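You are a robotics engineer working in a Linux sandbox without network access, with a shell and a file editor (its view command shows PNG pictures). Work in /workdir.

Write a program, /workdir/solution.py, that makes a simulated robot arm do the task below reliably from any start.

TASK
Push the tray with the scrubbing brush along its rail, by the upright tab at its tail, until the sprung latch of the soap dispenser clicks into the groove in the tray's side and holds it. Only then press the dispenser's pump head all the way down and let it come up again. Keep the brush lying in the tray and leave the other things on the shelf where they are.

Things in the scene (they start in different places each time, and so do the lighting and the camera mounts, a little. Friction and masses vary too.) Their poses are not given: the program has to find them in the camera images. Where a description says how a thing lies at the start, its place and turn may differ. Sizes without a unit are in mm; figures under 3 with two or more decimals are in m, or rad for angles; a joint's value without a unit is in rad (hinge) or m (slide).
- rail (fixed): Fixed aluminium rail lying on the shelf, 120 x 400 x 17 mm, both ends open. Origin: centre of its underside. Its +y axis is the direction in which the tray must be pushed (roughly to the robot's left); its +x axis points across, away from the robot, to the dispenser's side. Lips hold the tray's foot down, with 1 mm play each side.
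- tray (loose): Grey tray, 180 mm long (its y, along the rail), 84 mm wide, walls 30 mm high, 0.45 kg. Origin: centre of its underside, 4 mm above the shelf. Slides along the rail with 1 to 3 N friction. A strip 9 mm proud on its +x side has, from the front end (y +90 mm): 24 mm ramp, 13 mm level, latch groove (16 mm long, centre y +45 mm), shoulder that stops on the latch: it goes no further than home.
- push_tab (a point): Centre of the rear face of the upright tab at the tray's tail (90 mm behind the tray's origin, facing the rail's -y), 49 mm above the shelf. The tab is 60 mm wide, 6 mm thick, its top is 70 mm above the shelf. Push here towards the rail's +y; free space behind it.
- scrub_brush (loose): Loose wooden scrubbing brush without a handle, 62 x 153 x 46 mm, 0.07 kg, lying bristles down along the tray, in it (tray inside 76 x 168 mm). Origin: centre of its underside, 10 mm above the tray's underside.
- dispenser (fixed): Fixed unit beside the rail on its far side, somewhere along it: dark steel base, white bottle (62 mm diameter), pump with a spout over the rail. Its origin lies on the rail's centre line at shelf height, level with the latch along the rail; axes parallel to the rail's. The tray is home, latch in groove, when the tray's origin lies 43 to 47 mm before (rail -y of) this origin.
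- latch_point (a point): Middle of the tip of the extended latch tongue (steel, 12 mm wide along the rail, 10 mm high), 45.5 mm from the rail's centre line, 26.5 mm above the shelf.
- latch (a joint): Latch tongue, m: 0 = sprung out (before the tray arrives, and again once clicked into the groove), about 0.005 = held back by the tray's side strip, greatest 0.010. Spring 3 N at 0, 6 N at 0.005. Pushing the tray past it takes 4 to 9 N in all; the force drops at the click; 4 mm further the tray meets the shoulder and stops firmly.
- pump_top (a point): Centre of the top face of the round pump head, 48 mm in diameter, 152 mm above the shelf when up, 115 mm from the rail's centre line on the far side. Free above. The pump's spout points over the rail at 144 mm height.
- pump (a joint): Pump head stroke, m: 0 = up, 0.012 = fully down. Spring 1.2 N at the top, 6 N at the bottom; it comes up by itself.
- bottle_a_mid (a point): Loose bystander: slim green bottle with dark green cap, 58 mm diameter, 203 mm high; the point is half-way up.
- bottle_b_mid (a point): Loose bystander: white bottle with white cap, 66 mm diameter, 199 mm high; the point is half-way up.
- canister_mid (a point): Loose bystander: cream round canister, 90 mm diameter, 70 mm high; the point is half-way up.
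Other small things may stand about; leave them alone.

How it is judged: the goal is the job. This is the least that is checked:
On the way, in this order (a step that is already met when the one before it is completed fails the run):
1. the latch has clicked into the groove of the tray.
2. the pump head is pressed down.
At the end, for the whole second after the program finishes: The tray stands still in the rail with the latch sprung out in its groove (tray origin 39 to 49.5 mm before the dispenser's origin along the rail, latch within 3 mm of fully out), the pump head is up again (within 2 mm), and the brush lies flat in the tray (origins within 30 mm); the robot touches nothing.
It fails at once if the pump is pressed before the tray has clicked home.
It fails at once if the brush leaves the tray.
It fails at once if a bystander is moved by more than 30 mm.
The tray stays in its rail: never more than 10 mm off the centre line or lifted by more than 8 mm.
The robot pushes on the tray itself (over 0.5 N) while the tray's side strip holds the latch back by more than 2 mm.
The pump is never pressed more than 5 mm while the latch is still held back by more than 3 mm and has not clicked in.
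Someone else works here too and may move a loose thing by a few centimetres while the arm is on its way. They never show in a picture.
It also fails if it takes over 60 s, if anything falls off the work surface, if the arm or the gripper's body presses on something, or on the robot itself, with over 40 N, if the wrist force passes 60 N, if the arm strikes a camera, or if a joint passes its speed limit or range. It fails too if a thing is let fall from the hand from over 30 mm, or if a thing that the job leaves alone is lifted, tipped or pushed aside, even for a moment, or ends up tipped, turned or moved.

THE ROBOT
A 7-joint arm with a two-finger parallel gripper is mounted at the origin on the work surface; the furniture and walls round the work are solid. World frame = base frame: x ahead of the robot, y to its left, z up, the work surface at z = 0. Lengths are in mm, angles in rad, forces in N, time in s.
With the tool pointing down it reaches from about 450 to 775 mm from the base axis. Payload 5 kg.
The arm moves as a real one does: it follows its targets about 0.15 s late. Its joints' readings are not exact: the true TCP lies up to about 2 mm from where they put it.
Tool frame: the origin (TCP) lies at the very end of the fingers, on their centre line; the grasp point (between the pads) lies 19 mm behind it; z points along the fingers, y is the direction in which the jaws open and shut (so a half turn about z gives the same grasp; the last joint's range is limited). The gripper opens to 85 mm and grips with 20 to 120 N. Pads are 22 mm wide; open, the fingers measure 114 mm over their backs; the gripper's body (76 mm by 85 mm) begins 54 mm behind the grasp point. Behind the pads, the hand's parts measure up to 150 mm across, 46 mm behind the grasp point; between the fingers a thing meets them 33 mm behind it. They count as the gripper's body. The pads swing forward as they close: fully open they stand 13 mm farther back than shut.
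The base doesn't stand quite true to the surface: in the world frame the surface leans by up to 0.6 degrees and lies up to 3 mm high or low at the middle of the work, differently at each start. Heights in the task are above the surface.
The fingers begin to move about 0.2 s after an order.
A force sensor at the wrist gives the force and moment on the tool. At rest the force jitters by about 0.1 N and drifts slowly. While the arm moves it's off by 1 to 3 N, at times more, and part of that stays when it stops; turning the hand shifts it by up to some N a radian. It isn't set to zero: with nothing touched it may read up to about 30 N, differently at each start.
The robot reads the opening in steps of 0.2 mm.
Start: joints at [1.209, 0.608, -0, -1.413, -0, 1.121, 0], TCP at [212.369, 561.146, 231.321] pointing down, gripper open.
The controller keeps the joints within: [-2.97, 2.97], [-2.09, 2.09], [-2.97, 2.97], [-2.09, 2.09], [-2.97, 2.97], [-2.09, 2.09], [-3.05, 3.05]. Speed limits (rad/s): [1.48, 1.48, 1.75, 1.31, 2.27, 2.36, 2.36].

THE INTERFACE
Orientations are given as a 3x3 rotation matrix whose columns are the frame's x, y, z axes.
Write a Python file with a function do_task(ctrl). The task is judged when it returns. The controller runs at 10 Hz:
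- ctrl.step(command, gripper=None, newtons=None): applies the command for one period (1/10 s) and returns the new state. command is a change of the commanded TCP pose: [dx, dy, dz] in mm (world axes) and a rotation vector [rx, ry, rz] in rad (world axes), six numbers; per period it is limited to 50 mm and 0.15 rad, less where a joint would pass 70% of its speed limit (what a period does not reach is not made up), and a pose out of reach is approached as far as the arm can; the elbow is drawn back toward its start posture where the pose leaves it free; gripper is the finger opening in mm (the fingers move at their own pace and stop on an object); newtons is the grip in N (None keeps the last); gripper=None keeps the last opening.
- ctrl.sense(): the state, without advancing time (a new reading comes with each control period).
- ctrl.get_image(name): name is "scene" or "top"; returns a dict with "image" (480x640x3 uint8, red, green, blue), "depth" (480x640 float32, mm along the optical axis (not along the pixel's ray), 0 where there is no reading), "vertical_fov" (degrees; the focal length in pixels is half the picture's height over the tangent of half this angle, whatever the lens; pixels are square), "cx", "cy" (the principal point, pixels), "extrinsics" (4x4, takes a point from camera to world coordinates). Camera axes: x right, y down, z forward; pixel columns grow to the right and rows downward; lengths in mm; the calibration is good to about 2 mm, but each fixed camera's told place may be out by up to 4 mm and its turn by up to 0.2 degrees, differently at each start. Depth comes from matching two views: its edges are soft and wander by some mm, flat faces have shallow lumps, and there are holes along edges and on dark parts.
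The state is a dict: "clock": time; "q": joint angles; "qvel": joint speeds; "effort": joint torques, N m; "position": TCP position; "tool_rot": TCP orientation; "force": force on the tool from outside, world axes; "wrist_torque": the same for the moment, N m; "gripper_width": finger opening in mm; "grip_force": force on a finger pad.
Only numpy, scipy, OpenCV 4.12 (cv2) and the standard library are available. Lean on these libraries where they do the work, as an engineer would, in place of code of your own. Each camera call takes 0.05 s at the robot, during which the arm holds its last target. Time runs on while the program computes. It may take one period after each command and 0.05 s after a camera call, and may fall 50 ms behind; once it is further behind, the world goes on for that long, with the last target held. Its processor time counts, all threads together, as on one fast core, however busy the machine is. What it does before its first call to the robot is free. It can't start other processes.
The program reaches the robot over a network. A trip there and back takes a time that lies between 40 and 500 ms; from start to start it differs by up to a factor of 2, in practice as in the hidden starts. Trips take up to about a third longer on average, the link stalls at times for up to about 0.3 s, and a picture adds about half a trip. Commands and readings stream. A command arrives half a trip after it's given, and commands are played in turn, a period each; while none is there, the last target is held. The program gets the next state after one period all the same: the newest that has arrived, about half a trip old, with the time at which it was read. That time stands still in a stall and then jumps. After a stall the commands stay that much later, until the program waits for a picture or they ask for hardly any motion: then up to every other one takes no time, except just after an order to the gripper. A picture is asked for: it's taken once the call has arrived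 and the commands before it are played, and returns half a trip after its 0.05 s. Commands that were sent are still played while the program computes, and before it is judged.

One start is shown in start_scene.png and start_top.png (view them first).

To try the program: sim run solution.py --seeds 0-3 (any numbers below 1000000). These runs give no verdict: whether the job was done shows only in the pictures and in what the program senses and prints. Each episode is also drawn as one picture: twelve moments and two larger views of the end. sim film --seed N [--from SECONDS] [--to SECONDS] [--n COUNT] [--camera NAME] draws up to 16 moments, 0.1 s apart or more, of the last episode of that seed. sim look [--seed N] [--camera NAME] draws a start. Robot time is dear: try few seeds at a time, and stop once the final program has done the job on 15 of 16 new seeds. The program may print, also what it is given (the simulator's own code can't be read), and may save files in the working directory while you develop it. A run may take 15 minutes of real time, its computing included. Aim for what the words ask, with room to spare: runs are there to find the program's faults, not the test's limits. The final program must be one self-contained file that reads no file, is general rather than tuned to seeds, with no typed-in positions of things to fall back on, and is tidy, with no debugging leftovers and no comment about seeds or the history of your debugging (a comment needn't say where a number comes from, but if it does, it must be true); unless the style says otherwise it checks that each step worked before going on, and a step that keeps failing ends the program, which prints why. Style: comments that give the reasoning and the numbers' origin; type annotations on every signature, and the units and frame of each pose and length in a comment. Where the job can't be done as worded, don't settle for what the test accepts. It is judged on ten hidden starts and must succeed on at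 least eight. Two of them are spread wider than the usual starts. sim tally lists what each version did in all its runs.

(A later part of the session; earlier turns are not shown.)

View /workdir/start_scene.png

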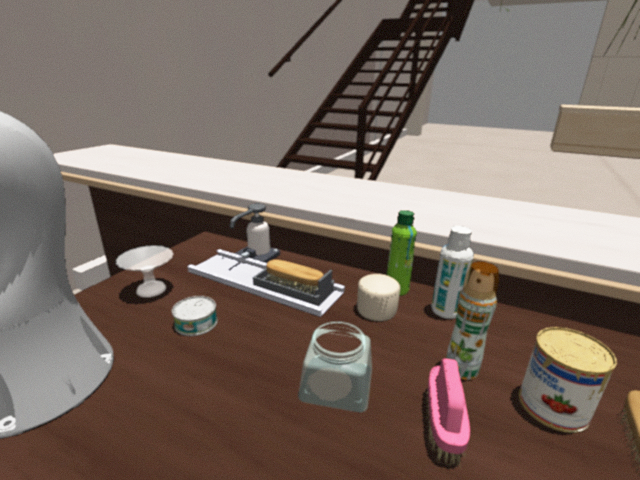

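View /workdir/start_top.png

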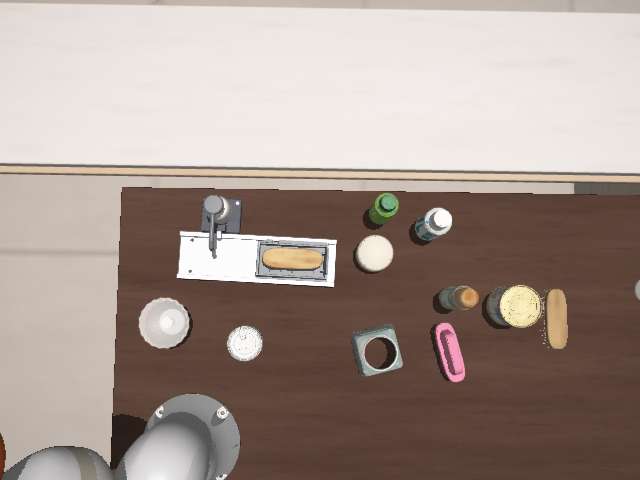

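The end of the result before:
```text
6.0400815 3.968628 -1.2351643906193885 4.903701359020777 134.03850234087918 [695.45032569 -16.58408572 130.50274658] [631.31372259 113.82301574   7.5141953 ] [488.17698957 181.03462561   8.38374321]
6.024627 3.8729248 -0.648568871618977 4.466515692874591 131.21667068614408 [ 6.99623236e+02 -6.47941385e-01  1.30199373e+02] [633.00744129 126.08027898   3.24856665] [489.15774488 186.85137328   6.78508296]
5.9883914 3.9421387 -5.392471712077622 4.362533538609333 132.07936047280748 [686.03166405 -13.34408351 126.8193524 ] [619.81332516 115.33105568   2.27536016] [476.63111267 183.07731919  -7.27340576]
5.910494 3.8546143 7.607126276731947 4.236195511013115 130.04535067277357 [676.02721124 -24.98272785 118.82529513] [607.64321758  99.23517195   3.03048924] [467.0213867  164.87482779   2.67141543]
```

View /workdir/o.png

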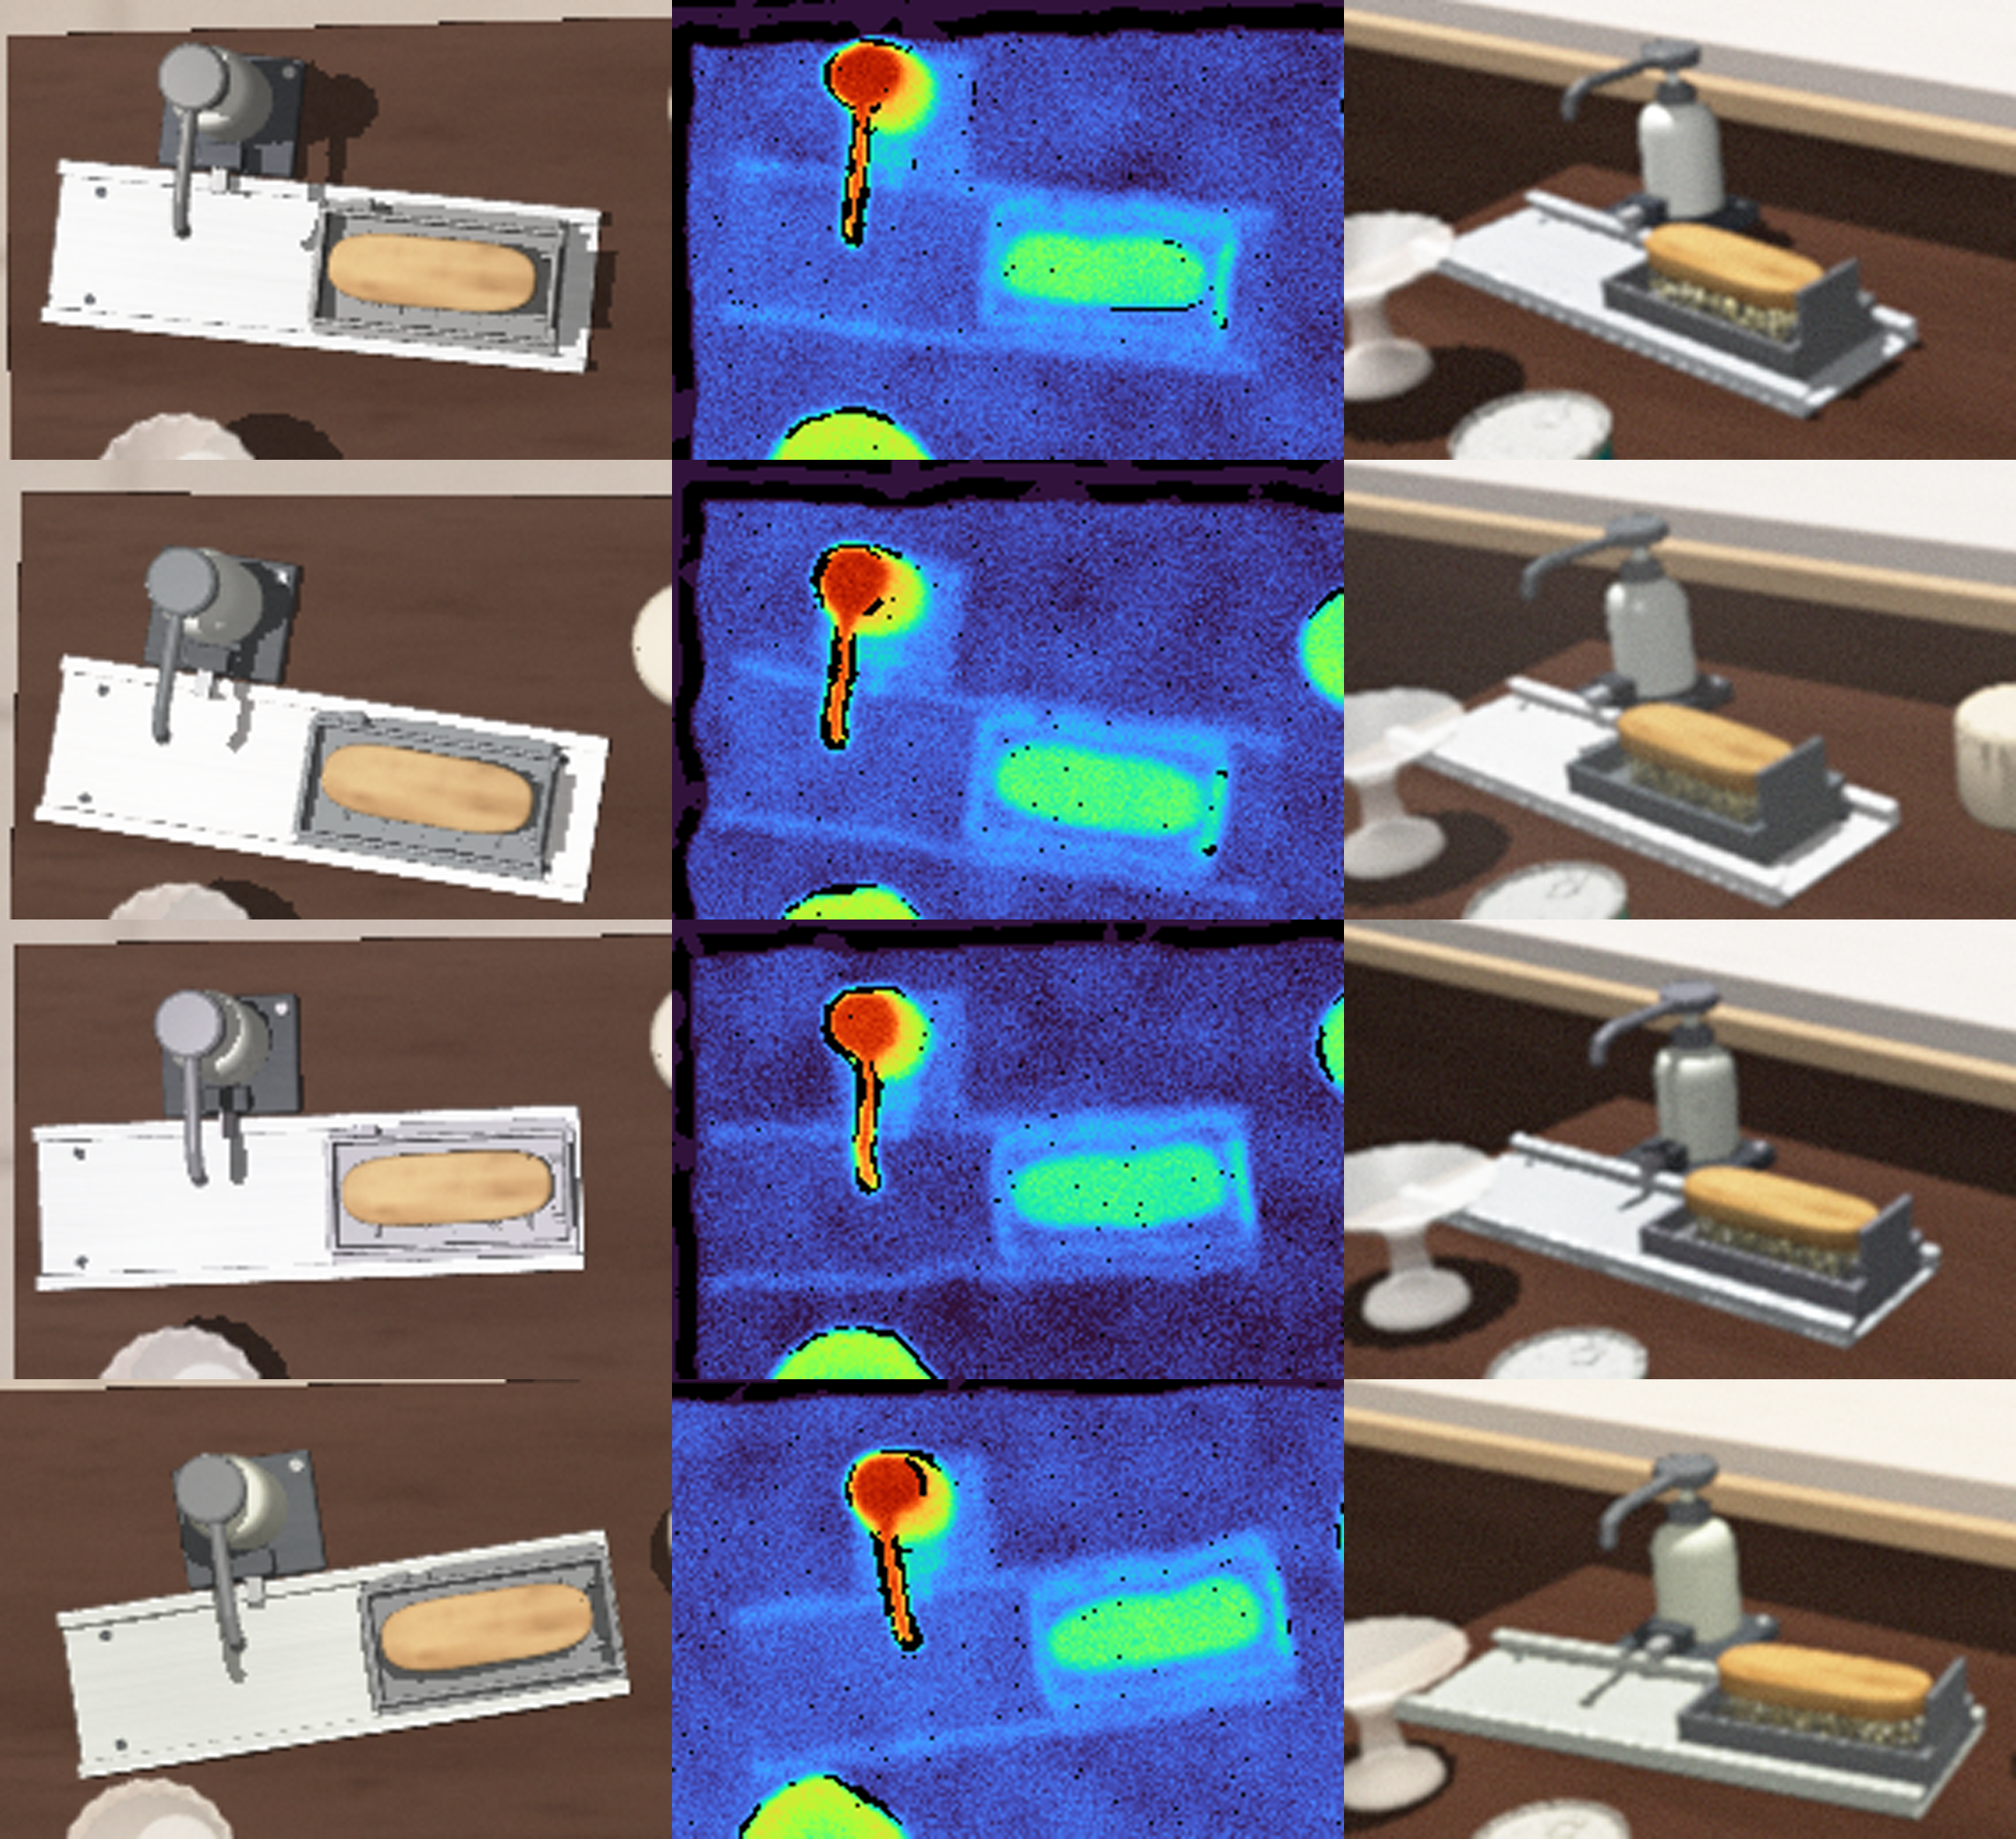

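```bash
cd /workdir; cat > per.py <<'E'
from __future__ import annotations
from dataclasses import dataclass
import cv2
import numpy as np
from scipy import ndimage, optimize

class Failure(Exception): pass

class View:
    def __init__(self, shot):
        self.image = shot["image"]
        depth = shot["depth"]
        rows, cols = depth.shape
        self.focal = rows / 2 / np.tan(np.radians(shot["vertical_fov"]) / 2)
        self.centre = np.array([shot["cx"], shot["cy"]])
        self.pose = np.asarray(shot["extrinsics"], float)
        v, u = np.nonzero(depth > 0)
        z = depth[v, u]
        local = np.column_stack([(u - self.centre[0]) * z / self.focal, (v - self.centre[1]) * z / self.focal, z])
        pts = local @ self.pose[:3, :3].T + self.pose[:3, 3]
        near = (np.hypot(pts[:,0],pts[:,1])<950)&(pts[:,2]>-40)
        self.points = pts[near]
    def brightness(self, pts):
        local = (pts - self.pose[:3, 3]) @ self.pose[:3, :3]
        uv = (local[..., :2] / local[..., 2:] * self.focal + self.centre)
        return ndimage.map_coordinates(self.image.min(axis=2).astype(np.float32), [uv[...,1], uv[...,0]], order=1, mode='nearest')

def fit_shelf(view):
    p=view.points[::7]
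    p=p[(np.abs(p[:,2])<25)&(p[:,0]>150)]
    A=np.column_stack([p[:,:2],np.ones(len(p))])
    plane=np.array([0,0,np.median(p[:,2])])
    for band in (12,8,8):
        k=np.abs(p[:,2]-A@plane)<band
        plane=np.linalg.lstsq(A[k],p[k,2],rcond=None)[0]
    return plane
E
cat > v3.py <<'E'
from per import *
import pickle
for k in range(4):
    D=pickle.load(open(f'data/c{k}.pkl','rb'))
    for n in ('top','scene'):
        for s in D[n][:2]:
            V=View(s); pl=fit_shelf(V); print(k,n,np.degrees(pl[:2]).round(2),(pl@[480,-100,1]).round(1),(pl@[600,50,1]).round(1))
import matplotlib
E
python3 v3.py
```

```text
0 top [0.18 0.54] 4.8 6.6
0 top [0.25 0.5 ] 4.8 6.6
0 scene [0.24 0.62] 1.0 3.1
0 scene [0.26 0.62] 1.0 3.2
1 top [0.01 0.41] 2.8 3.9
1 top [-0.09  0.36] 2.3 3.1
1 scene [-0.11  0.55] 7.8 9.0
1 scene [-0.14  0.57] 7.7 8.9
2 top [0.52 0.05] -1.1 0.1
2 top [0.56 0.08] -0.6 0.8
2 scene [0.76 0.08] -1.8 -0.0
2 scene [0.75 0.09] -1.8 -0.0
3 top [-0.48  0.15] 5.1 4.5
3 top [-0.46  0.12] 5.1 4.5
3 scene [-0.3   0.16] -0.8 -1.0
3 scene [-0.34  0.16] -0.9 -1.2
Traceback (most recent call last):
  File "/workdir/v3.py", line 8, in <module>
    import matplotlib
ModuleNotFoundError: No module named 'matplotlib'
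```

```bash
cd /workdir; cat > per.py <<'E'
from __future__ import annotations
from dataclasses import dataclass
import cv2
import numpy as np
from scipy import ndimage, optimize
from scipy.spatial.transform import Rotation
Array=np.ndarray
class Failure(Exception): pass

RAIL_HALF=np.array([60.,200.]); RAIL_HEIGHT=17.; PUMP_X=115.; PUMP_HEIGHT=152.; PUMP_RADIUS=24.
@dataclass(frozen=True)
class Frame:
    origin: Array
    axes: Array
    def to_world(self, p): return np.asarray(p,float) @ self.axes.T + self.origin
    def to_local(self, p): return (np.asarray(p,float) - self.origin) @ self.axes

def shelf_frame(plane, x, y, yaw):
    up=np.array([-plane[0],-plane[1],1.]); up/=np.linalg.norm(up)
    across=np.array([np.cos(yaw),np.sin(yaw),0.]); across-=up*(across@up); across/=np.linalg.norm(across)
    return Frame(np.array([x,y,plane@[x,y,1.]]),np.column_stack([across,np.cross(up,across),up]))

class View:
    def __init__(self, shot):
        self.image = shot["image"].astype(np.float32)
        self.white=self.image.min(axis=2)
        depth = shot["depth"]
        rows, cols = depth.shape
        self.focal = rows / 2 / np.tan(np.radians(shot["vertical_fov"]) / 2)
        self.centre = np.array([shot["cx"], shot["cy"]])
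        self.pose = np.asarray(shot["extrinsics"], float)
        depth=cv2.medianBlur(depth,3)
        v, u = np.mgrid[:rows,:cols]
        local = np.stack([(u - self.centre[0]) * depth / self.focal, (v - self.centre[1]) * depth / self.focal, depth],-1)
        self.cloud = local @ self.pose[:3, :3].T + self.pose[:3, 3]
        self.points = self.cloud[(depth>0)&(np.hypot(self.cloud[...,0],self.cloud[...,1])<950)]
        self.cloud[depth<=0]=np.nan
        self.plane=fit_shelf(self.points)
    def sample(self, layer, pts, order=1):
        local = (pts - self.pose[:3, 3]) @ self.pose[:3, :3]
        uv = (local[..., :2] / local[..., 2:] * self.focal + self.centre)
        return ndimage.map_coordinates(layer, [uv[...,1], uv[...,0]], order=order, mode='nearest')
    def local(self, rail):
        p=rail.to_local(self.points)
        p[:,2]=self.points[:,2]-self.points[:,:2]@self.plane[:2]-self.plane[2]
        return p

def fit_shelf(points):
    p=points[::7]
    p=p[(np.abs(p[:,2])<25)&(p[:,0]>150)]
    A=np.column_stack([p[:,:2],np.ones(len(p))])
    plane=np.array([0,0,np.median(p[:,2])])
    for band in (12,8,8):
        k=np.abs(p[:,2]-A@plane)<band
        plane=np.linalg.lstsq(A[k],p[k,2],rcond=None)[0]
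    return plane

def find_rail(top):
    cell=4.
    x,y=np.meshgrid(np.arange(200,850,cell),np.arange(-650,650,cell),indexing='ij')
    shelf=top.plane[0]*x+top.plane[1]*y+top.plane[2]
    grid=np.stack([x,y,shelf+RAIL_HEIGHT],-1)
    height=top.sample(top.cloud[...,2],grid,0)-shelf
    white=top.sample(top.white,grid)
    dark=np.median(white[np.abs(height)<8])
    level=dark+50
    vote=np.where((white>level)&(height>-15),1.,-1.)
    vote[~(height<28)]=0
    vote=vote.astype(np.float32)
    n=58
    a,b=np.mgrid[-n:n+1,-n:n+1]*cell
    best=(-np.inf,)
    for yaw in np.radians(np.arange(-40,41,2.5)):
        out=np.maximum(np.abs(a*np.cos(yaw)+b*np.sin(yaw))-RAIL_HALF[0],np.abs(b*np.cos(yaw)-a*np.sin(yaw))-RAIL_HALF[1])
        kernel=np.where(np.abs(out)<14,-np.sign(out),0).astype(np.float32)
        score=cv2.filter2D(vote,-1,kernel/np.abs(kernel).sum(),borderType=cv2.BORDER_CONSTANT)
        i=np.unravel_index(score.argmax(),score.shape)
        if score[i]>best[0]: best=(score[i],x[i],y[i],yaw)
    along=np.arange(-190,191,5.); across=np.arange(-55,56,5.)
    def outline(off):
        w,l=RAIL_HALF+off
        return np.array([(s*w,t,RAIL_HEIGHT) for s in(-1,1) for t in along]+[(t,s*l,4.) for s in(-1,1) for t in across])
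    inner,outer=outline(-2.),outline(2.)
    soft=np.clip((top.white-dark)/ (np.percentile(white[(vote>0)],75)-dark),0,1)
    def cost(p):
        f=shelf_frame(top.plane,p[0],p[1],p[2]/200)
        return np.mean(top.sample(soft,f.to_world(outer))-top.sample(soft,f.to_world(inner)))
    p0=np.array([best[1],best[2],best[3]*200])
    r=optimize.minimize(cost,p0,method='Nelder-Mead',options=dict(initial_simplex=np.vstack([p0,p0+2*np.eye(3)]),xatol=.1,fatol=1e-3))
    print('rail',np.round(best,2),r.x.round(1),r.fun,dark)
    return shelf_frame(top.plane,r.x[0],r.x[1],r.x[2]/200)

def find_pump(top,rail):
    p=top.local(rail)
    p=p[(np.abs(p[:,0]-PUMP_X)<45)&(p[:,2]>PUMP_HEIGHT-12)]
    ys=np.arange(-200,201,2.)
    dist=np.hypot(p[:,0]-PUMP_X,p[:,1]-ys[:,None])
    level=p[:,2]<PUMP_HEIGHT+12
    score=((dist<PUMP_RADIUS)&level).sum(1)-((dist<PUMP_RADIUS+12)&~level).sum(1)
    y0=ys[score.argmax()]
    t=np.linspace(0,2*np.pi,48,endpoint=False); ring=np.column_stack([np.cos(t),np.sin(t),0*t])
    c=np.stack(np.meshgrid(PUMP_X+np.arange(-4,4.1,.5),y0+np.arange(-7,7.1,.5),[PUMP_HEIGHT]),-1).reshape(-1,1,3)
    face=np.median(top.sample(top.white,rail.to_world([PUMP_X,y0,PUMP_HEIGHT]+10*ring)))
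    differs=np.minimum(np.abs(top.white-face),30)
    s=(top.sample(differs,rail.to_world(c+(PUMP_RADIUS+1.5)*ring))-top.sample(differs,rail.to_world(c+(PUMP_RADIUS-2.5)*ring))).mean(1)
    print('pump',y0,score.max(),c[s.argmax(),0],s.max())
    return c[s.argmax(),0]

def find_tab(view,rail):
    p=view.local(rail)
    p=p[(np.abs(p[:,0])<22)&(np.abs(p[:,1])<300)&(p[:,2]<80)]
    return p
E
cat > v3.py <<'E'
from per import *
import pickle,time,glob
rows=[]
for k in range(4):
    D=pickle.load(open(f'data/c{k}.pkl','rb'))
    t=time.process_time()
    T=View(D['top'][0]); S=View(D['scene'][0]); t1=time.process_time();R=find_rail(T); P=find_pump(T,R); print(t1-t,time.process_time()-t1, R.origin, R.to_world(P))
    yy,xx=np.meshgrid(np.arange(250,-280,-.75),np.arange(170,-80,-.75))
    im=[]
    for h in(17,152):
        g=R.to_world(np.stack([xx,yy,0*xx+h],-1)); a=np.stack([T.sample(T.image[...,c],g) for c in(2,1,0)],-1).astype(np.uint8).copy()
        px=lambda x,y:(int(round((250-y)/.75)),int(round((170-x)/.75)))
        if h==17: cv2.rectangle(a,px(60,200),px(-60,-200),(0,0,255),1); im.append(a)
        else: cv2.circle(a,px(*P[:2]),32,(0,0,255),1); im.append(a[:,:350])
    a=np.zeros_like(im[0])
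    for V,col,o in((T,(0,255,0),0),(S,(0,255,255),160)):
        for p in find_tab(V,R): cv2.circle(a,(px(0,p[1])[0],int(o+130-p[2]*1.33)),0,col)
    rows.append(np.hstack(im+[a]))
cv2.imwrite('o.png',np.vstack(rows))
E
OMP_NUM_THREADS=1 python3 v3.py
```

View /workdir/o.png

```text
rail [ 8.50e-01  4.68e+02 -3.40e+01 -1.30e-01] [468.7 -30.9 -24.6] -0.772728443145752 55.18454
pump 78.0 212 [111.  76. 152.] 9.585561
2.0735741369999996 0.5914187900000001 [468.73991041 -30.94564414   5.4860105 ] [587.71081709  29.36825728 158.48652245]
rail [ 8.2e-01  4.4e+02 -2.6e+01 -1.3e-01] [438.8 -24.1 -29.5] -0.8298222422599792 58.143593
pump 96.0 246 [111.  93. 152.] 11.527036
1.5422314870000005 0.6241810719999998 [438.79301511 -24.05175089   3.26115445] [562.19076697  50.57073324 155.83402129]
rail [  0.83 452.   -26.     0.  ] [451.7 -22.1   5.2] -0.8122273087501526 59.574623
pump 52.0 227 [113.5  59.  152. ] 9.223176
0.10614569700000054 0.6225582219999994 [451.71504277 -22.14450708  -1.24279604] [562.22406084  39.65278424 151.84574602]
rail [ 8.30e-01  4.44e+02 -6.20e+01  1.30e-01] [444.3 -59.9  26.9] -0.7710607647895813 54.79069
pump 48.0 226 [117.  51. 152.] 12.0191345
0.2613906420000003 0.6671909959999986 [444.29788456 -59.94565153   5.6264993 ] [554.65144904   5.86919313 156.90272687]
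```

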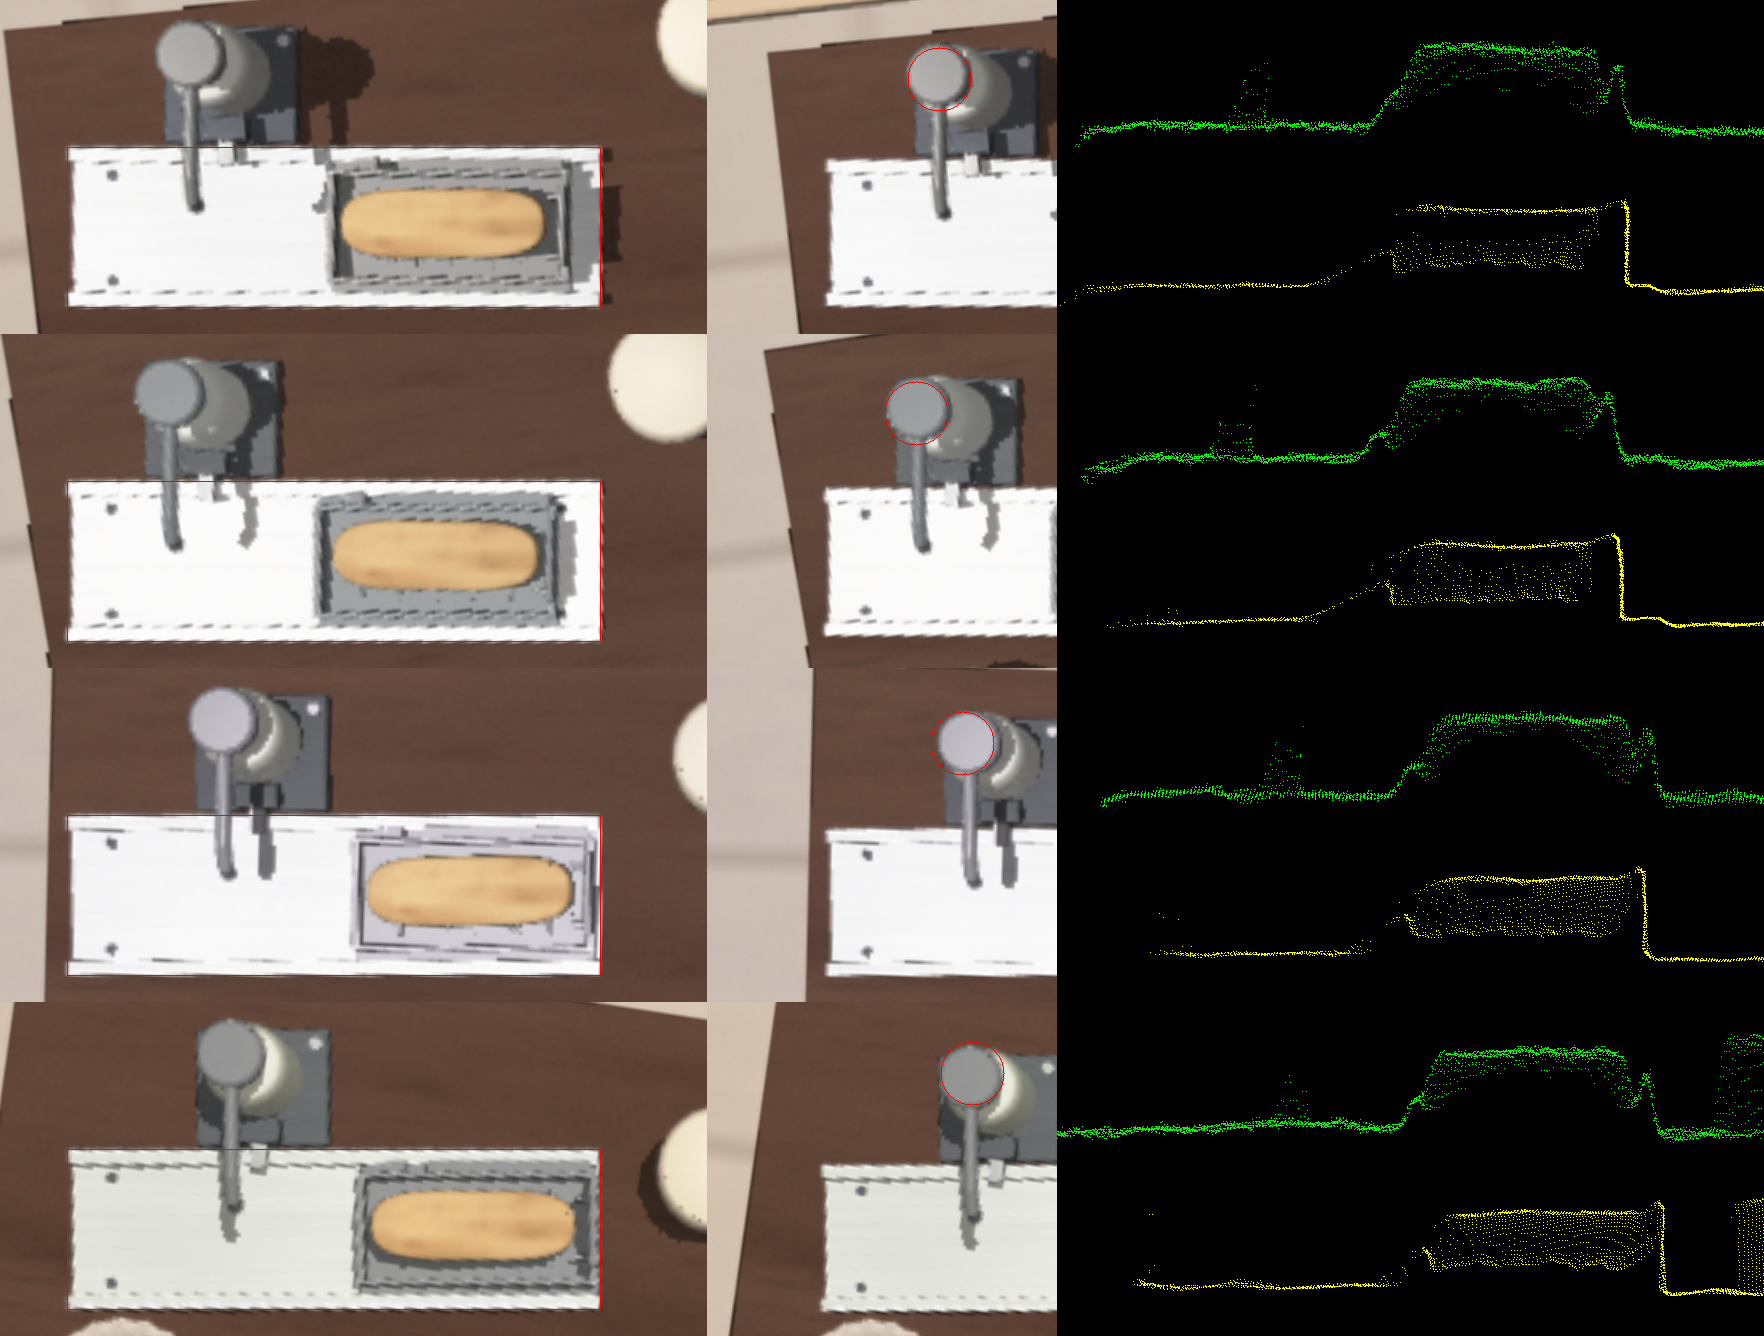

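```bash
cd /workdir; cat > v4.py <<'E'
from per import *
import pickle
rows=[]
for k in range(4):
    D=pickle.load(open(f'data/c{k}.pkl','rb'))
    T=View(D['top'][0]); R=find_rail(T); P=find_pump(T,R)
    for i in range(3):
        T=View(D['top'][i]);p=T.local(R); c=np.array([115,P[1]])
        p=p[p[:,2]>143]
        for _ in range(5): c=p[np.hypot(*(p[:,:2]-c).T)<28,:2].mean(0)
        S=View(D['scene'][i]); p=S.local(R)
        q=p[(np.hypot(p[:,0]-115,p[:,1]-P[1])<50)]
        b=q[(q[:,2]>50)&(q[:,2]<95)]
        r=optimize.least_squares(lambda c:np.hypot(*(b[:,:2]-c).T)-31,[115,P[1]],loss='cauchy',f_scale=1.5)
        t=p[(np.abs(p[:,0])<22)&(p[:,2]>38)&(p[:,2]<64)&(np.abs(p[:,1])<225)]
        ys=np.arange(-230,0,1.); n=(np.abs(t[:,1]-ys[:,None])<3).sum(1); y=np.median(t[np.abs(t[:,1]-ys[n.argmax()])<4,1])
        f=p[(np.abs(p[:,1]-y)<3)&(p[:,2]>42)&(p[:,2]<64)&(np.abs(p[:,0])<50)]
        print(k,'top',c.round(1),'scene',r.x.round(1),len(b),np.median(np.abs(r.fun)).round(2),'tab',y.round(1),n.max(),np.sort(n[np.abs(ys-y)>8])[-1],np.percentile(f[:,0],[2,98]).round(1))
    a=np.zeros((500,900,3),np.uint8)
    for x in q:
        cv2.circle(a,(int(200+3*(x[0]-115)),int(490-3*x[2])),1,(0,255,0))
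    for x in b: cv2.circle(a,(int(650-4*(x[1]-P[1])),int(250-4*(x[0]-115))),1,(0,255,255))
    cv2.circle(a,(int(650-4*(r.x[1]-P[1])),int(250-4*(r.x[0]-115))),124,(0,0,255))
    rows.append(a)
cv2.imwrite('o.png',np.vstack([np.hstack(rows[:2]),np.hstack(rows[2:])]))
E
OMP_NUM_THREADS=1 python3 v4.py
```

View /workdir/o.png

```text
rail [ 8.50e-01  4.68e+02 -3.40e+01 -1.30e-01] [468.7 -30.9 -24.6] -0.772728443145752 55.18454
pump 78.0 212 [111.  76. 152.] 9.585561
0 top [116.2  77.9] scene [110.9  81.4] 312 1.09 tab -177.4 128 28 [-31.4  20.4]
0 top [115.1  78.2] scene [110.   81.7] 307 0.83 tab -175.7 137 23 [-32.8  19.4]
0 top [114.9  77.6] scene [110.5  81.1] 318 0.99 tab -176.9 119 25 [-32.1  19.2]
rail [ 8.2e-01  4.4e+02 -2.6e+01 -1.3e-01] [438.8 -24.1 -29.5] -0.8298222422599792 58.143593
pump 96.0 246 [111.  93. 152.] 11.527036
1 top [114.8  92.4] scene [112.   87.5] 320 0.88 tab -172.1 156 34 [-30.9  22.4]
1 top [114.7  91.1] scene [112.5  87.3] 342 1.02 tab -172.3 154 35 [-31.1  23.8]
1 top [116.   91.9] scene [111.7  87.8] 329 0.98 tab -173.1 148 34 [-30.8  24.1]
rail [  0.83 452.   -26.     0.  ] [451.7 -22.1   5.2] -0.8122273087501526 59.574623
pump 52.0 227 [113.5  59.  152. ] 9.223176
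2 top [115.4  54.3] scene [116.5  61.4] 303 0.83 tab -190.1 94 41 [-25.   24.8]
2 top [114.8  52. ] scene [117.6  59.9] 317 1.17 tab -190.2 105 41 [-25.  23.]
2 top [114.9  55. ] scene [116.8  60.4] 323 0.96 tab -189.8 102 41 [-26.6  26.3]
rail [ 8.30e-01  4.44e+02 -6.20e+01  1.30e-01] [444.3 -59.9  26.9] -0.7710607647895813 54.79069
pump 48.0 226 [117.  51. 152.] 12.0191345
3 top [115.2  49. ] scene [121.4  49.7] 346 1.03 tab -204.2 83 42 [-18.6  38.3]
3 top [115.2  50.3] scene [121.5  49.6] 353 0.85 tab -203.7 92 43 [-20.4  36. ]
3 top [115.   48.7] scene [121.3  49.9] 347 0.96 tab -202.4 84 44 [-18.9  39.6]
```

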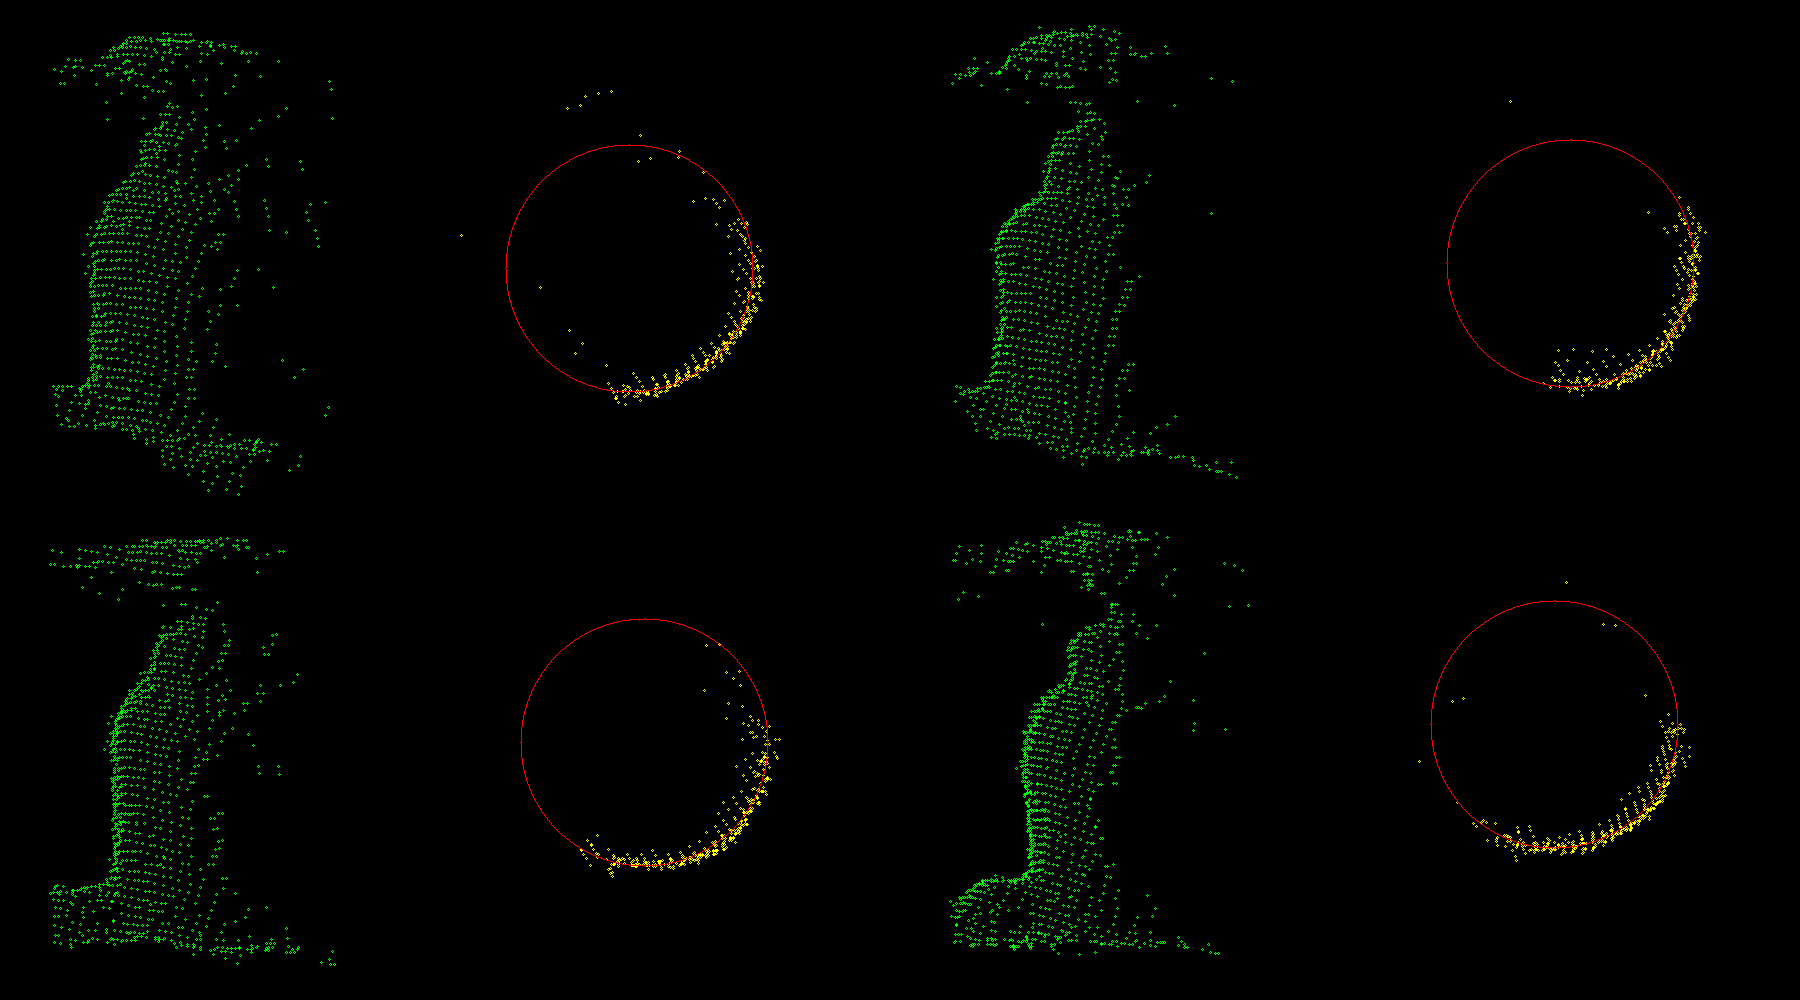

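```bash
cd /workdir; cat > solution.py <<'E'
"""Push the brush tray home into the dispenser's latch, then press the pump once.

Units: mm, rad, N, s. Two kinds of frame are used:
  world    the robot's base frame;
  station  origin on the rail's centre line at shelf height, level with the latch (the
           dispenser's origin); x across the rail towards the pump, y the pushing direction, z up.
Each camera is out by some mm in its own way, so each has its own station frame, in which it
measures distances between things well. The arm steers by the mean of the two, and the ends of
both strokes are found by force.
"""
from __future__ import annotations

from dataclasses import dataclass
from typing import Any, Callable

import cv2
import numpy as np
from scipy import ndimage, optimize
from scipy.spatial.transform import Rotation

Array = np.ndarray

# The things, from the task description (mm; station frame, so heights are above the shelf).
RAIL_HALF = np.array([60.0, 200.0])  # half width, half length
RAIL_HEIGHT = 17.0
RAIL_FLOOR = 4.0
TAB_TOP = 70.0
TAB_CLICK_Y = -137.0  # tab's rear face at the click: tray origin at -47, tab 90 behind it
TAB_STOP_Y = -133.0  # the same on the shoulder, 4 mm further
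PUMP_TOP = np.array([115.0, 0.0, 152.0])
PUMP_RADIUS = 24.0
PUMP_STROKE = 12.0
BOTTLE_RADIUS = 31.0
PAD_HALF_WIDTH = 11.0

# Heights of the TCP above the shelf (mm).
TRAVEL_Z = 260.0  # well over the tallest bystander (203)
LOOK_Z = TAB_TOP + 22.0  # clear of the tab wherever the tray may have been moved
PUSH_Z = 40.0  # the pads' sides then cover the push point (49) and clear the rail's lips (17)

PERIOD = 0.1  # s


class Failure(Exception):
    """A step did not work; the message says why."""


@dataclass(frozen=True)
class Frame:
    origin: Array  # world, mm
    axes: Array  # columns are the frame's axes in the world

    def to_world(self, local: Any) -> Array:
        return np.asarray(local, float) @ self.axes.T + self.origin

    def to_local(self, world: Any) -> Array:
        return (np.asarray(world, float) - self.origin) @ self.axes


def shelf_frame(plane: Array, x: float, y: float, yaw: float) -> Frame:
    """Frame lying on the plane z = plane . (x, y, 1) at world x, y (mm), turned by yaw (rad)."""
    normal = np.array([-plane[0], -plane[1], 1.0])
    axes = Rotation.align_vectors([normal, [np.cos(yaw), np.sin(yaw), 0.0]],
                                  [[0.0, 0.0, 1.0], [1.0, 0.0, 0.0]], weights=[np.inf, 1.0])[0]
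    return Frame(np.array([x, y, plane @ [x, y, 1.0]]), axes.as_matrix())


# ---------------------------------------------------------------------------------- seeing

class View:
    """One picture, with its depth as world points (mm)."""

    def __init__(self, shot: dict[str, Any]) -> None:
        depth = cv2.medianBlur(shot["depth"], 3)
        self.focal = float(depth.shape[0] / 2 / np.tan(np.radians(shot["vertical_fov"]) / 2))
        self.centre = np.array([shot["cx"], shot["cy"]], float)  # pixels
        extrinsics = np.asarray(shot["extrinsics"], float)
        self.camera = Frame(extrinsics[:3, 3], extrinsics[:3, :3])
        # The weakest colour channel is high only on white and grey things.
        self.whiteness = shot["image"].min(axis=2).astype(np.float32)
        rows, cols = np.nonzero((depth > 0) & (depth < 2000))  # further off is only the room
        rays = np.column_stack([(cols - self.centre[0]) / self.focal,
                                (rows - self.centre[1]) / self.focal, np.ones(len(rows))])
        self.points = self.camera.to_world(rays * depth[rows, cols, None])
        self.world_z = np.full(depth.shape, np.nan, np.float32)
        self.world_z[rows, cols] = self.points[:, 2]

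    def sample(self, layer: Array, world: Array, order: int = 1) -> Array:
        """Values of a per-pixel layer where the world points (mm) appear in the picture."""
        local = self.camera.to_local(world)
        pixel = local[..., :2] / local[..., 2:] * self.focal + self.centre
        return ndimage.map_coordinates(layer, [pixel[..., 1], pixel[..., 0]], order=order, mode="nearest")


def fit_shelf(view: View) -> Array:
    """Coefficients of the shelf's plane z = a x + b y + c (world, mm) as this camera sees it."""
    points = view.points[::7]
    points = points[(np.abs(points[:, 2]) < 25) & (points[:, 0] > 150)]  # low, ahead of the robot's foot
    if len(points) < 500:
        raise Failure("the shelf is not visible")
    design = np.column_stack([points[:, :2], np.ones(len(points))])
    plane = np.array([0.0, 0.0, np.median(points[:, 2])])
    for band in (12.0, 8.0, 8.0):
        inliers = np.abs(points[:, 2] - design @ plane) < band
        plane = np.linalg.lstsq(design[inliers], points[inliers, 2], rcond=None)[0]
    return plane


def find_rail(top: View, plane: Array) -> Frame:
    """The rail's own frame. It is too flat for depth, but it is a bright rectangle on a dark shelf."""
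    cell = 4.0  # mm, of a map of all that the arm can reach ahead of it
    x, y = np.meshgrid(np.arange(200, 850, cell), np.arange(-650, 650, cell), indexing="ij")
    shelf_z = plane[0] * x + plane[1] * y + plane[2]
    grid = np.stack([x, y, shelf_z + RAIL_HEIGHT], axis=-1)
    height = top.sample(top.world_z, grid, order=0) - shelf_z
    whiteness = top.sample(top.whiteness, grid)
    dark = np.median(whiteness[np.abs(height) < 8])
    # Low bright cells vote for the rail; dark ones and the floor against; taller things abstain.
    vote = np.where((whiteness > dark + 50) & (height > -15), 1, -1).astype(np.float32)
    vote[~(height < RAIL_HEIGHT + 11)] = 0

    a, b = np.mgrid[-58:59, -58:59] * cell
    candidates = []
    for yaw in np.radians(np.arange(-40, 41, 2.5)):  # the rail runs roughly to the robot's left
        outside = np.maximum(np.abs(a * np.cos(yaw) + b * np.sin(yaw)) - RAIL_HALF[0],
                             np.abs(b * np.cos(yaw) - a * np.sin(yaw)) - RAIL_HALF[1])
        border = np.where(np.abs(outside) < 14, -np.sign(outside), 0).astype(np.float32)
        score = cv2.filter2D(vote, -1, border / np.abs(border).sum(), borderType=cv2.BORDER_CONSTANT)
        best = np.unravel_index(score.argmax(), score.shape)
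        candidates.append((score[best], x[best], y[best], yaw))
    score, x0, y0, yaw0 = max(candidates)
    if score < 0.5:  # 1 is a border that is bright inside and dark outside all the way round
        raise Failure(f"no rail found (best outline match {score:.2f})")

    def outline(margin: float) -> Array:
        """Points margin mm outside the lips' edges and the floor's ends (rail frame, mm)."""
        width, length = RAIL_HALF + margin
        return np.array([(s * width, t, RAIL_HEIGHT) for s in (-1, 1) for t in range(-190, 191, 5)]
                        + [(t, s * length, RAIL_FLOOR) for s in (-1, 1) for t in range(-55, 56, 5)])

    inner, outer = outline(-2.0), outline(2.0)

    def rail_at(pose: Array) -> Frame:
        """The pose is world x, y and the swing of the rail's end, so that all three are in mm."""
        return shelf_frame(plane, pose[0], pose[1], pose[2] / RAIL_HALF[1])

    def negative_contrast(pose: Array) -> float:
        rail = rail_at(pose)
        return float(np.mean(top.sample(top.whiteness, rail.to_world(outer))
                             - top.sample(top.whiteness, rail.to_world(inner))))

    start = np.array([x0, y0, yaw0 * RAIL_HALF[1]])
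    fit = optimize.minimize(negative_contrast, start, method="Nelder-Mead", options={
        "initial_simplex": np.vstack([start, start + 2 * np.eye(3)]), "xatol": 0.1, "fatol": 0.2})
    return rail_at(fit.x)


def station_from_top(top: View, rail: Frame) -> Frame:
    """The top camera's station frame, from the pump head: a level disc beside the rail."""
    points = rail.to_local(top.points)
    points = points[(np.abs(points[:, 0] - PUMP_TOP[0]) < 45) & (points[:, 2] > PUMP_TOP[2] - 9)]
    level = points[:, 2] < PUMP_TOP[2] + 12
    ys = np.arange(-RAIL_HALF[1], RAIL_HALF[1], 2.0)
    distance = np.hypot(points[:, 0] - PUMP_TOP[0], points[:, 1] - ys[:, None])
    # A bottle's shoulder is at this height too, but it has a higher cap next to it.
    score = ((distance < PUMP_RADIUS) & level).sum(1) - ((distance < PUMP_RADIUS + 12) & ~level).sum(1)
    if score.max() < 100:  # the whole disc covers about 300 pixels
        raise Failure("no pump head found beside the rail")
    centre = np.array([PUMP_TOP[0], ys[score.argmax()]])
    for _ in range(5):
        centre = points[np.linalg.norm(points[:, :2] - centre, axis=1) < PUMP_RADIUS + 4, :2].mean(0)
    return Frame(rail.to_world([0.0, centre[1], 0.0]), rail.axes)


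def station_from_scene(scene: View, guess: Frame) -> Frame:
    """The scene camera's station frame, from a circle fitted to the dispenser's bottle."""
    yaw = np.arctan2(guess.axes[1, 0], guess.axes[0, 0])
    frame = shelf_frame(fit_shelf(scene), guess.origin[0], guess.origin[1], yaw)
    points = frame.to_local(scene.points)
    # Between 50 and 95 mm the bottle is a plain cylinder.
    wall = points[(np.linalg.norm(points[:, :2] - PUMP_TOP[:2], axis=1) < BOTTLE_RADIUS + 19)
                  & (points[:, 2] > 50) & (points[:, 2] < 95), :2]
    if len(wall) < 60:
        raise Failure("the scene camera does not see the dispenser's bottle")
    fit = optimize.least_squares(lambda c: np.linalg.norm(wall - c, axis=1) - BOTTLE_RADIUS,
                                 PUMP_TOP[:2], loss="cauchy", f_scale=1.5)
    shift = fit.x - PUMP_TOP[:2]
    if np.linalg.norm(shift) > 20:  # more than both cameras' errors together
        raise Failure("the cameras disagree about the dispenser's place")
    return Frame(frame.to_world([*shift, 0.0]), frame.axes)


def find_tab(scene: View, station: Frame, rail_tail: float) -> float:
    """Station y (mm) of the tab's rear face, which the scene camera sees as an upright plate."""
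    points = station.to_local(scene.points)
    # Above the tray's walls (34 mm) and below the tab's soft upper edge.
    points = points[(np.abs(points[:, 0]) < 26) & (points[:, 2] > 38) & (points[:, 2] < TAB_TOP - 5)]
    ys = np.arange(rail_tail - 60, TAB_STOP_Y + 15, 1.0)
    # Count the 6.5 x 6.75 mm patches of the plate that are seen at each y: only a flat upright
    # face fills them all, whereas the brush's back and the round canister fill a few.
    patch = ((points[:, 0] + 26) // 6.5 * 4 + (points[:, 2] - 38) // 6.75).astype(int)
    near = np.abs(points[:, 1] - ys[:, None]) < 3
    filled = np.array([len(np.unique(patch[row])) for row in near])
    best = np.lexsort((near.sum(1), filled))[-1]
    print("tab", filled[best], near[best].sum(), filled[np.abs(ys - ys[best]) > 8].max())
    if filled[best] < 18:
        raise Failure("the tray's tab is not visible")
    return float(np.median(points[np.abs(points[:, 1] - ys[best]) < 4, 1]))


# ---------------------------------------------------------------------------------- moving

class Arm:
    """Streams absolute TCP targets (world, mm) through the controller's relative commands."""

    def __init__(self, ctrl: Any) -> None:
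        self.ctrl = ctrl
        self.state = ctrl.sense()
        self.position = np.array(self.state["position"], float)  # commanded
        self.rotation = Rotation.from_matrix(self.state["tool_rot"])  # commanded

    def step(self, position: Array, rotation: Rotation | None = None) -> None:
        rotation = self.rotation if rotation is None else rotation
        turn = (rotation * self.rotation.inv()).as_rotvec()
        self.state = self.ctrl.step([*(position - self.position), *turn], gripper=0.0, newtons=40.0)
        self.position, self.rotation = position, rotation

    def move(self, goal: Array, speed: float, rotation: Rotation | None = None) -> None:
        start, r0 = self.position, self.rotation
        turn = np.zeros(3) if rotation is None else (rotation * r0.inv()).as_rotvec()
        for s in ease(max(np.linalg.norm(goal - start) / speed, np.linalg.norm(turn) / 0.6)):
            self.step(start + s * (goal - start), Rotation.from_rotvec(s * turn) * r0)

    def swing(self, goal: Array, rotation: Rotation) -> None:
        start, r0 = self.position, self.rotation
        ends = np.array([[np.hypot(p[0], p[1]), np.arctan2(p[1], p[0]), p[2]] for p in (start, goal)])
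        sweep = ends[1, 1] - ends[0, 1]
        carried = Rotation.from_rotvec([0, 0, sweep])
        turn = (carried.inv() * rotation * r0.inv()).as_rotvec()
        for s in ease(max(abs(sweep), abs(sweep + turn[2]), 1.0) / 0.6):
            radius, azimuth, z = ends[0] + s * (ends[1] - ends[0])
            self.step(np.array([radius * np.cos(azimuth), radius * np.sin(azimuth), z]),
                      Rotation.from_rotvec([0, 0, s * sweep]) * Rotation.from_rotvec(s * turn) * r0)

    def settle(self) -> None:
        for _ in range(25):
            self.step(self.position)
            if np.linalg.norm(self.state["position"] - self.position) < 0.3:
                return
        print("not settled", self.state["position"] - self.position)

    def force(self) -> Array:
        f = []
        for _ in range(3):
            self.step(self.position)
            f.append(self.state["force"])
        return np.mean(f, axis=0)


def ease(duration: float) -> Array:
    n = max(3, int(np.ceil(duration / PERIOD)))
    return (1 - np.cos(np.pi * np.arange(1, n + 1) / n)) / 2


def do_task(ctrl: Any) -> None:
    top, scene = View(ctrl.get_image("top")), View(ctrl.get_image("scene"))
    rail = find_rail(top, fit_shelf(top))
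    st_top = station_from_top(top, rail)
    st_scene = station_from_scene(scene, st_top)
    st = Frame((st_top.origin + st_scene.origin) / 2, st_top.axes)
    tail = st_top.to_local(rail.origin)[1] - 200
    tab = find_tab(scene, st_scene, tail)
    print(st_top.origin, st_scene.origin, tail, tab)
    ctrl.frame = st
    arm = Arm(ctrl)
    rot = Rotation.from_matrix(st.axes @ np.array([[0, -1, 0], [-1, 0, 0], [0, 0, -1.]]))
    arm.move(arm.position + [0, 0, 30], 100)
    arm.swing(st.to_world([0, tab + 130, TRAVEL_Z]), rot)
    arm.settle()
    ctrl.get_image("top")
    tab = find_tab(View(ctrl.get_image("scene")), st_scene, tail); print(tab)
    arm.move(st.to_world([0, tab - 33, TRAVEL_Z]), 200)
    arm.move(st.to_world([0, tab - 33, LOOK_Z]), 150)
    arm.settle()
    ctrl.get_image("top")
    tab = find_tab(View(ctrl.get_image("scene")), st_scene, tail); print(tab)
    arm.move(st.to_world([0, tab - 33, LOOK_Z]), 100)
    arm.move(st.to_world([0, tab - 33, PUSH_Z]), 60)
    arm.settle()
    f0 = arm.force()
    arm.move(st.to_world([0, TAB_STOP_Y - 11 - 14, PUSH_Z]), 35)
    for _ in range(150):
        arm.step(arm.position + 0.2 * st.axes[:, 1])
        if (f0 - arm.state["force"]) @ st.axes[:, 1] > 13: break
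    arm.force()
    arm.move(arm.position - 15 * st.axes[:, 1], 30)
    arm.move(arm.position + 160 * st.axes[:, 2], 150)
    arm.move(st.to_world(PUMP_TOP + [0, 0, 45]), 150)
    ctrl.get_image("top")
    tab = find_tab(View(ctrl.get_image("scene")), st_scene, tail); print(tab)
    arm.move(st.to_world(PUMP_TOP + [0, 0, 10]), 60)
    arm.settle()
    f0 = arm.force()
    for _ in range(150):
        arm.step(arm.position - 0.25 * st.axes[:, 2])
        if (arm.state["force"] - f0) @ st.axes[:, 2] > 10: break
    arm.force()
    arm.move(st.to_world(PUMP_TOP + [0, 0, 45]), 40)
    arm.settle()
    ctrl.get_image("top"); ctrl.get_image("scene")
E
cat > mk.sh <<'E'
# builds dev.py = solution.py + a logging wrapper
cat solution.py > dev.py
cat >> dev.py <<'F'

_inner = do_task
class _Log:
    def __init__(s, c): s.c=c; s.log=[]; s.im=[]
    def sense(s): return s.c.sense()
    def step(s, cmd, **k):
        st=s.c.step(cmd, **k); s.log.append((np.array(cmd), st)); return st
    def get_image(s, n):
        d=s.c.get_image(n); s.im.append((n,len(s.log),d)); return d
def do_task(ctrl):
    import pickle, os
    L=_Log(ctrl); s0=ctrl.sense()
    try: _inner(L)
    finally:
        os.makedirs('/workdir/logs',exist_ok=True); k=len(os.listdir('/workdir/logs'))
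        pickle.dump(dict(s0=s0,log=L.log,im=L.im),open(f'/workdir/logs/l{k}.pkl','wb')); print('log',k)
F
E
sh mk.sh; sim run dev.py --seeds 0-1; ls pics
```

```text
seed 0: ran (46.25 s, 1.85 s of it while the program computed)
  peaks (forces smoothed over 0.04 s; joint_speed as a share of its limit): {'wrist_N': 31.28, 'joint_speed': 0.36}
  printed:
    tab 32 179 13
    [452.3603172   67.37528224   3.81301912] [447.95929299  63.71623137   9.472445  ] -292.3989286174815 -260.8695191972604
    tab 32 192 17
    -260.3079686948045
    tab 32 193 15
    -260.32320286039567
    tab 32 174 7
    -132.42582321886064
    log 1
seed 1: ran (43.53 s, 1.18 s of it while the program computed)
  peaks (forces smoothed over 0.04 s; joint_speed as a share of its limit): {'wrist_N': 27.34, 'joint_speed': 0.36}
  printed:
    tab 29 101 17
    [437.73292373 -11.36964242   5.74396349] [ 4.43781883e+02 -9.90224413e+00 -2.51374067e-01] -248.92818150821316 -253.56256345543275
    tab 32 100 14
    -254.08341968853952
    tab 28 96 15
    -254.8846313146042
    tab 32 122 8
    -133.06033714003496
    log 0
seed 0 drawn, picture: /workdir/pics/film_6_0.png
seed 1 drawn, picture: /workdir/pics/film_6_1.png
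2 run
film_6_0.png
film_6_1.png
```

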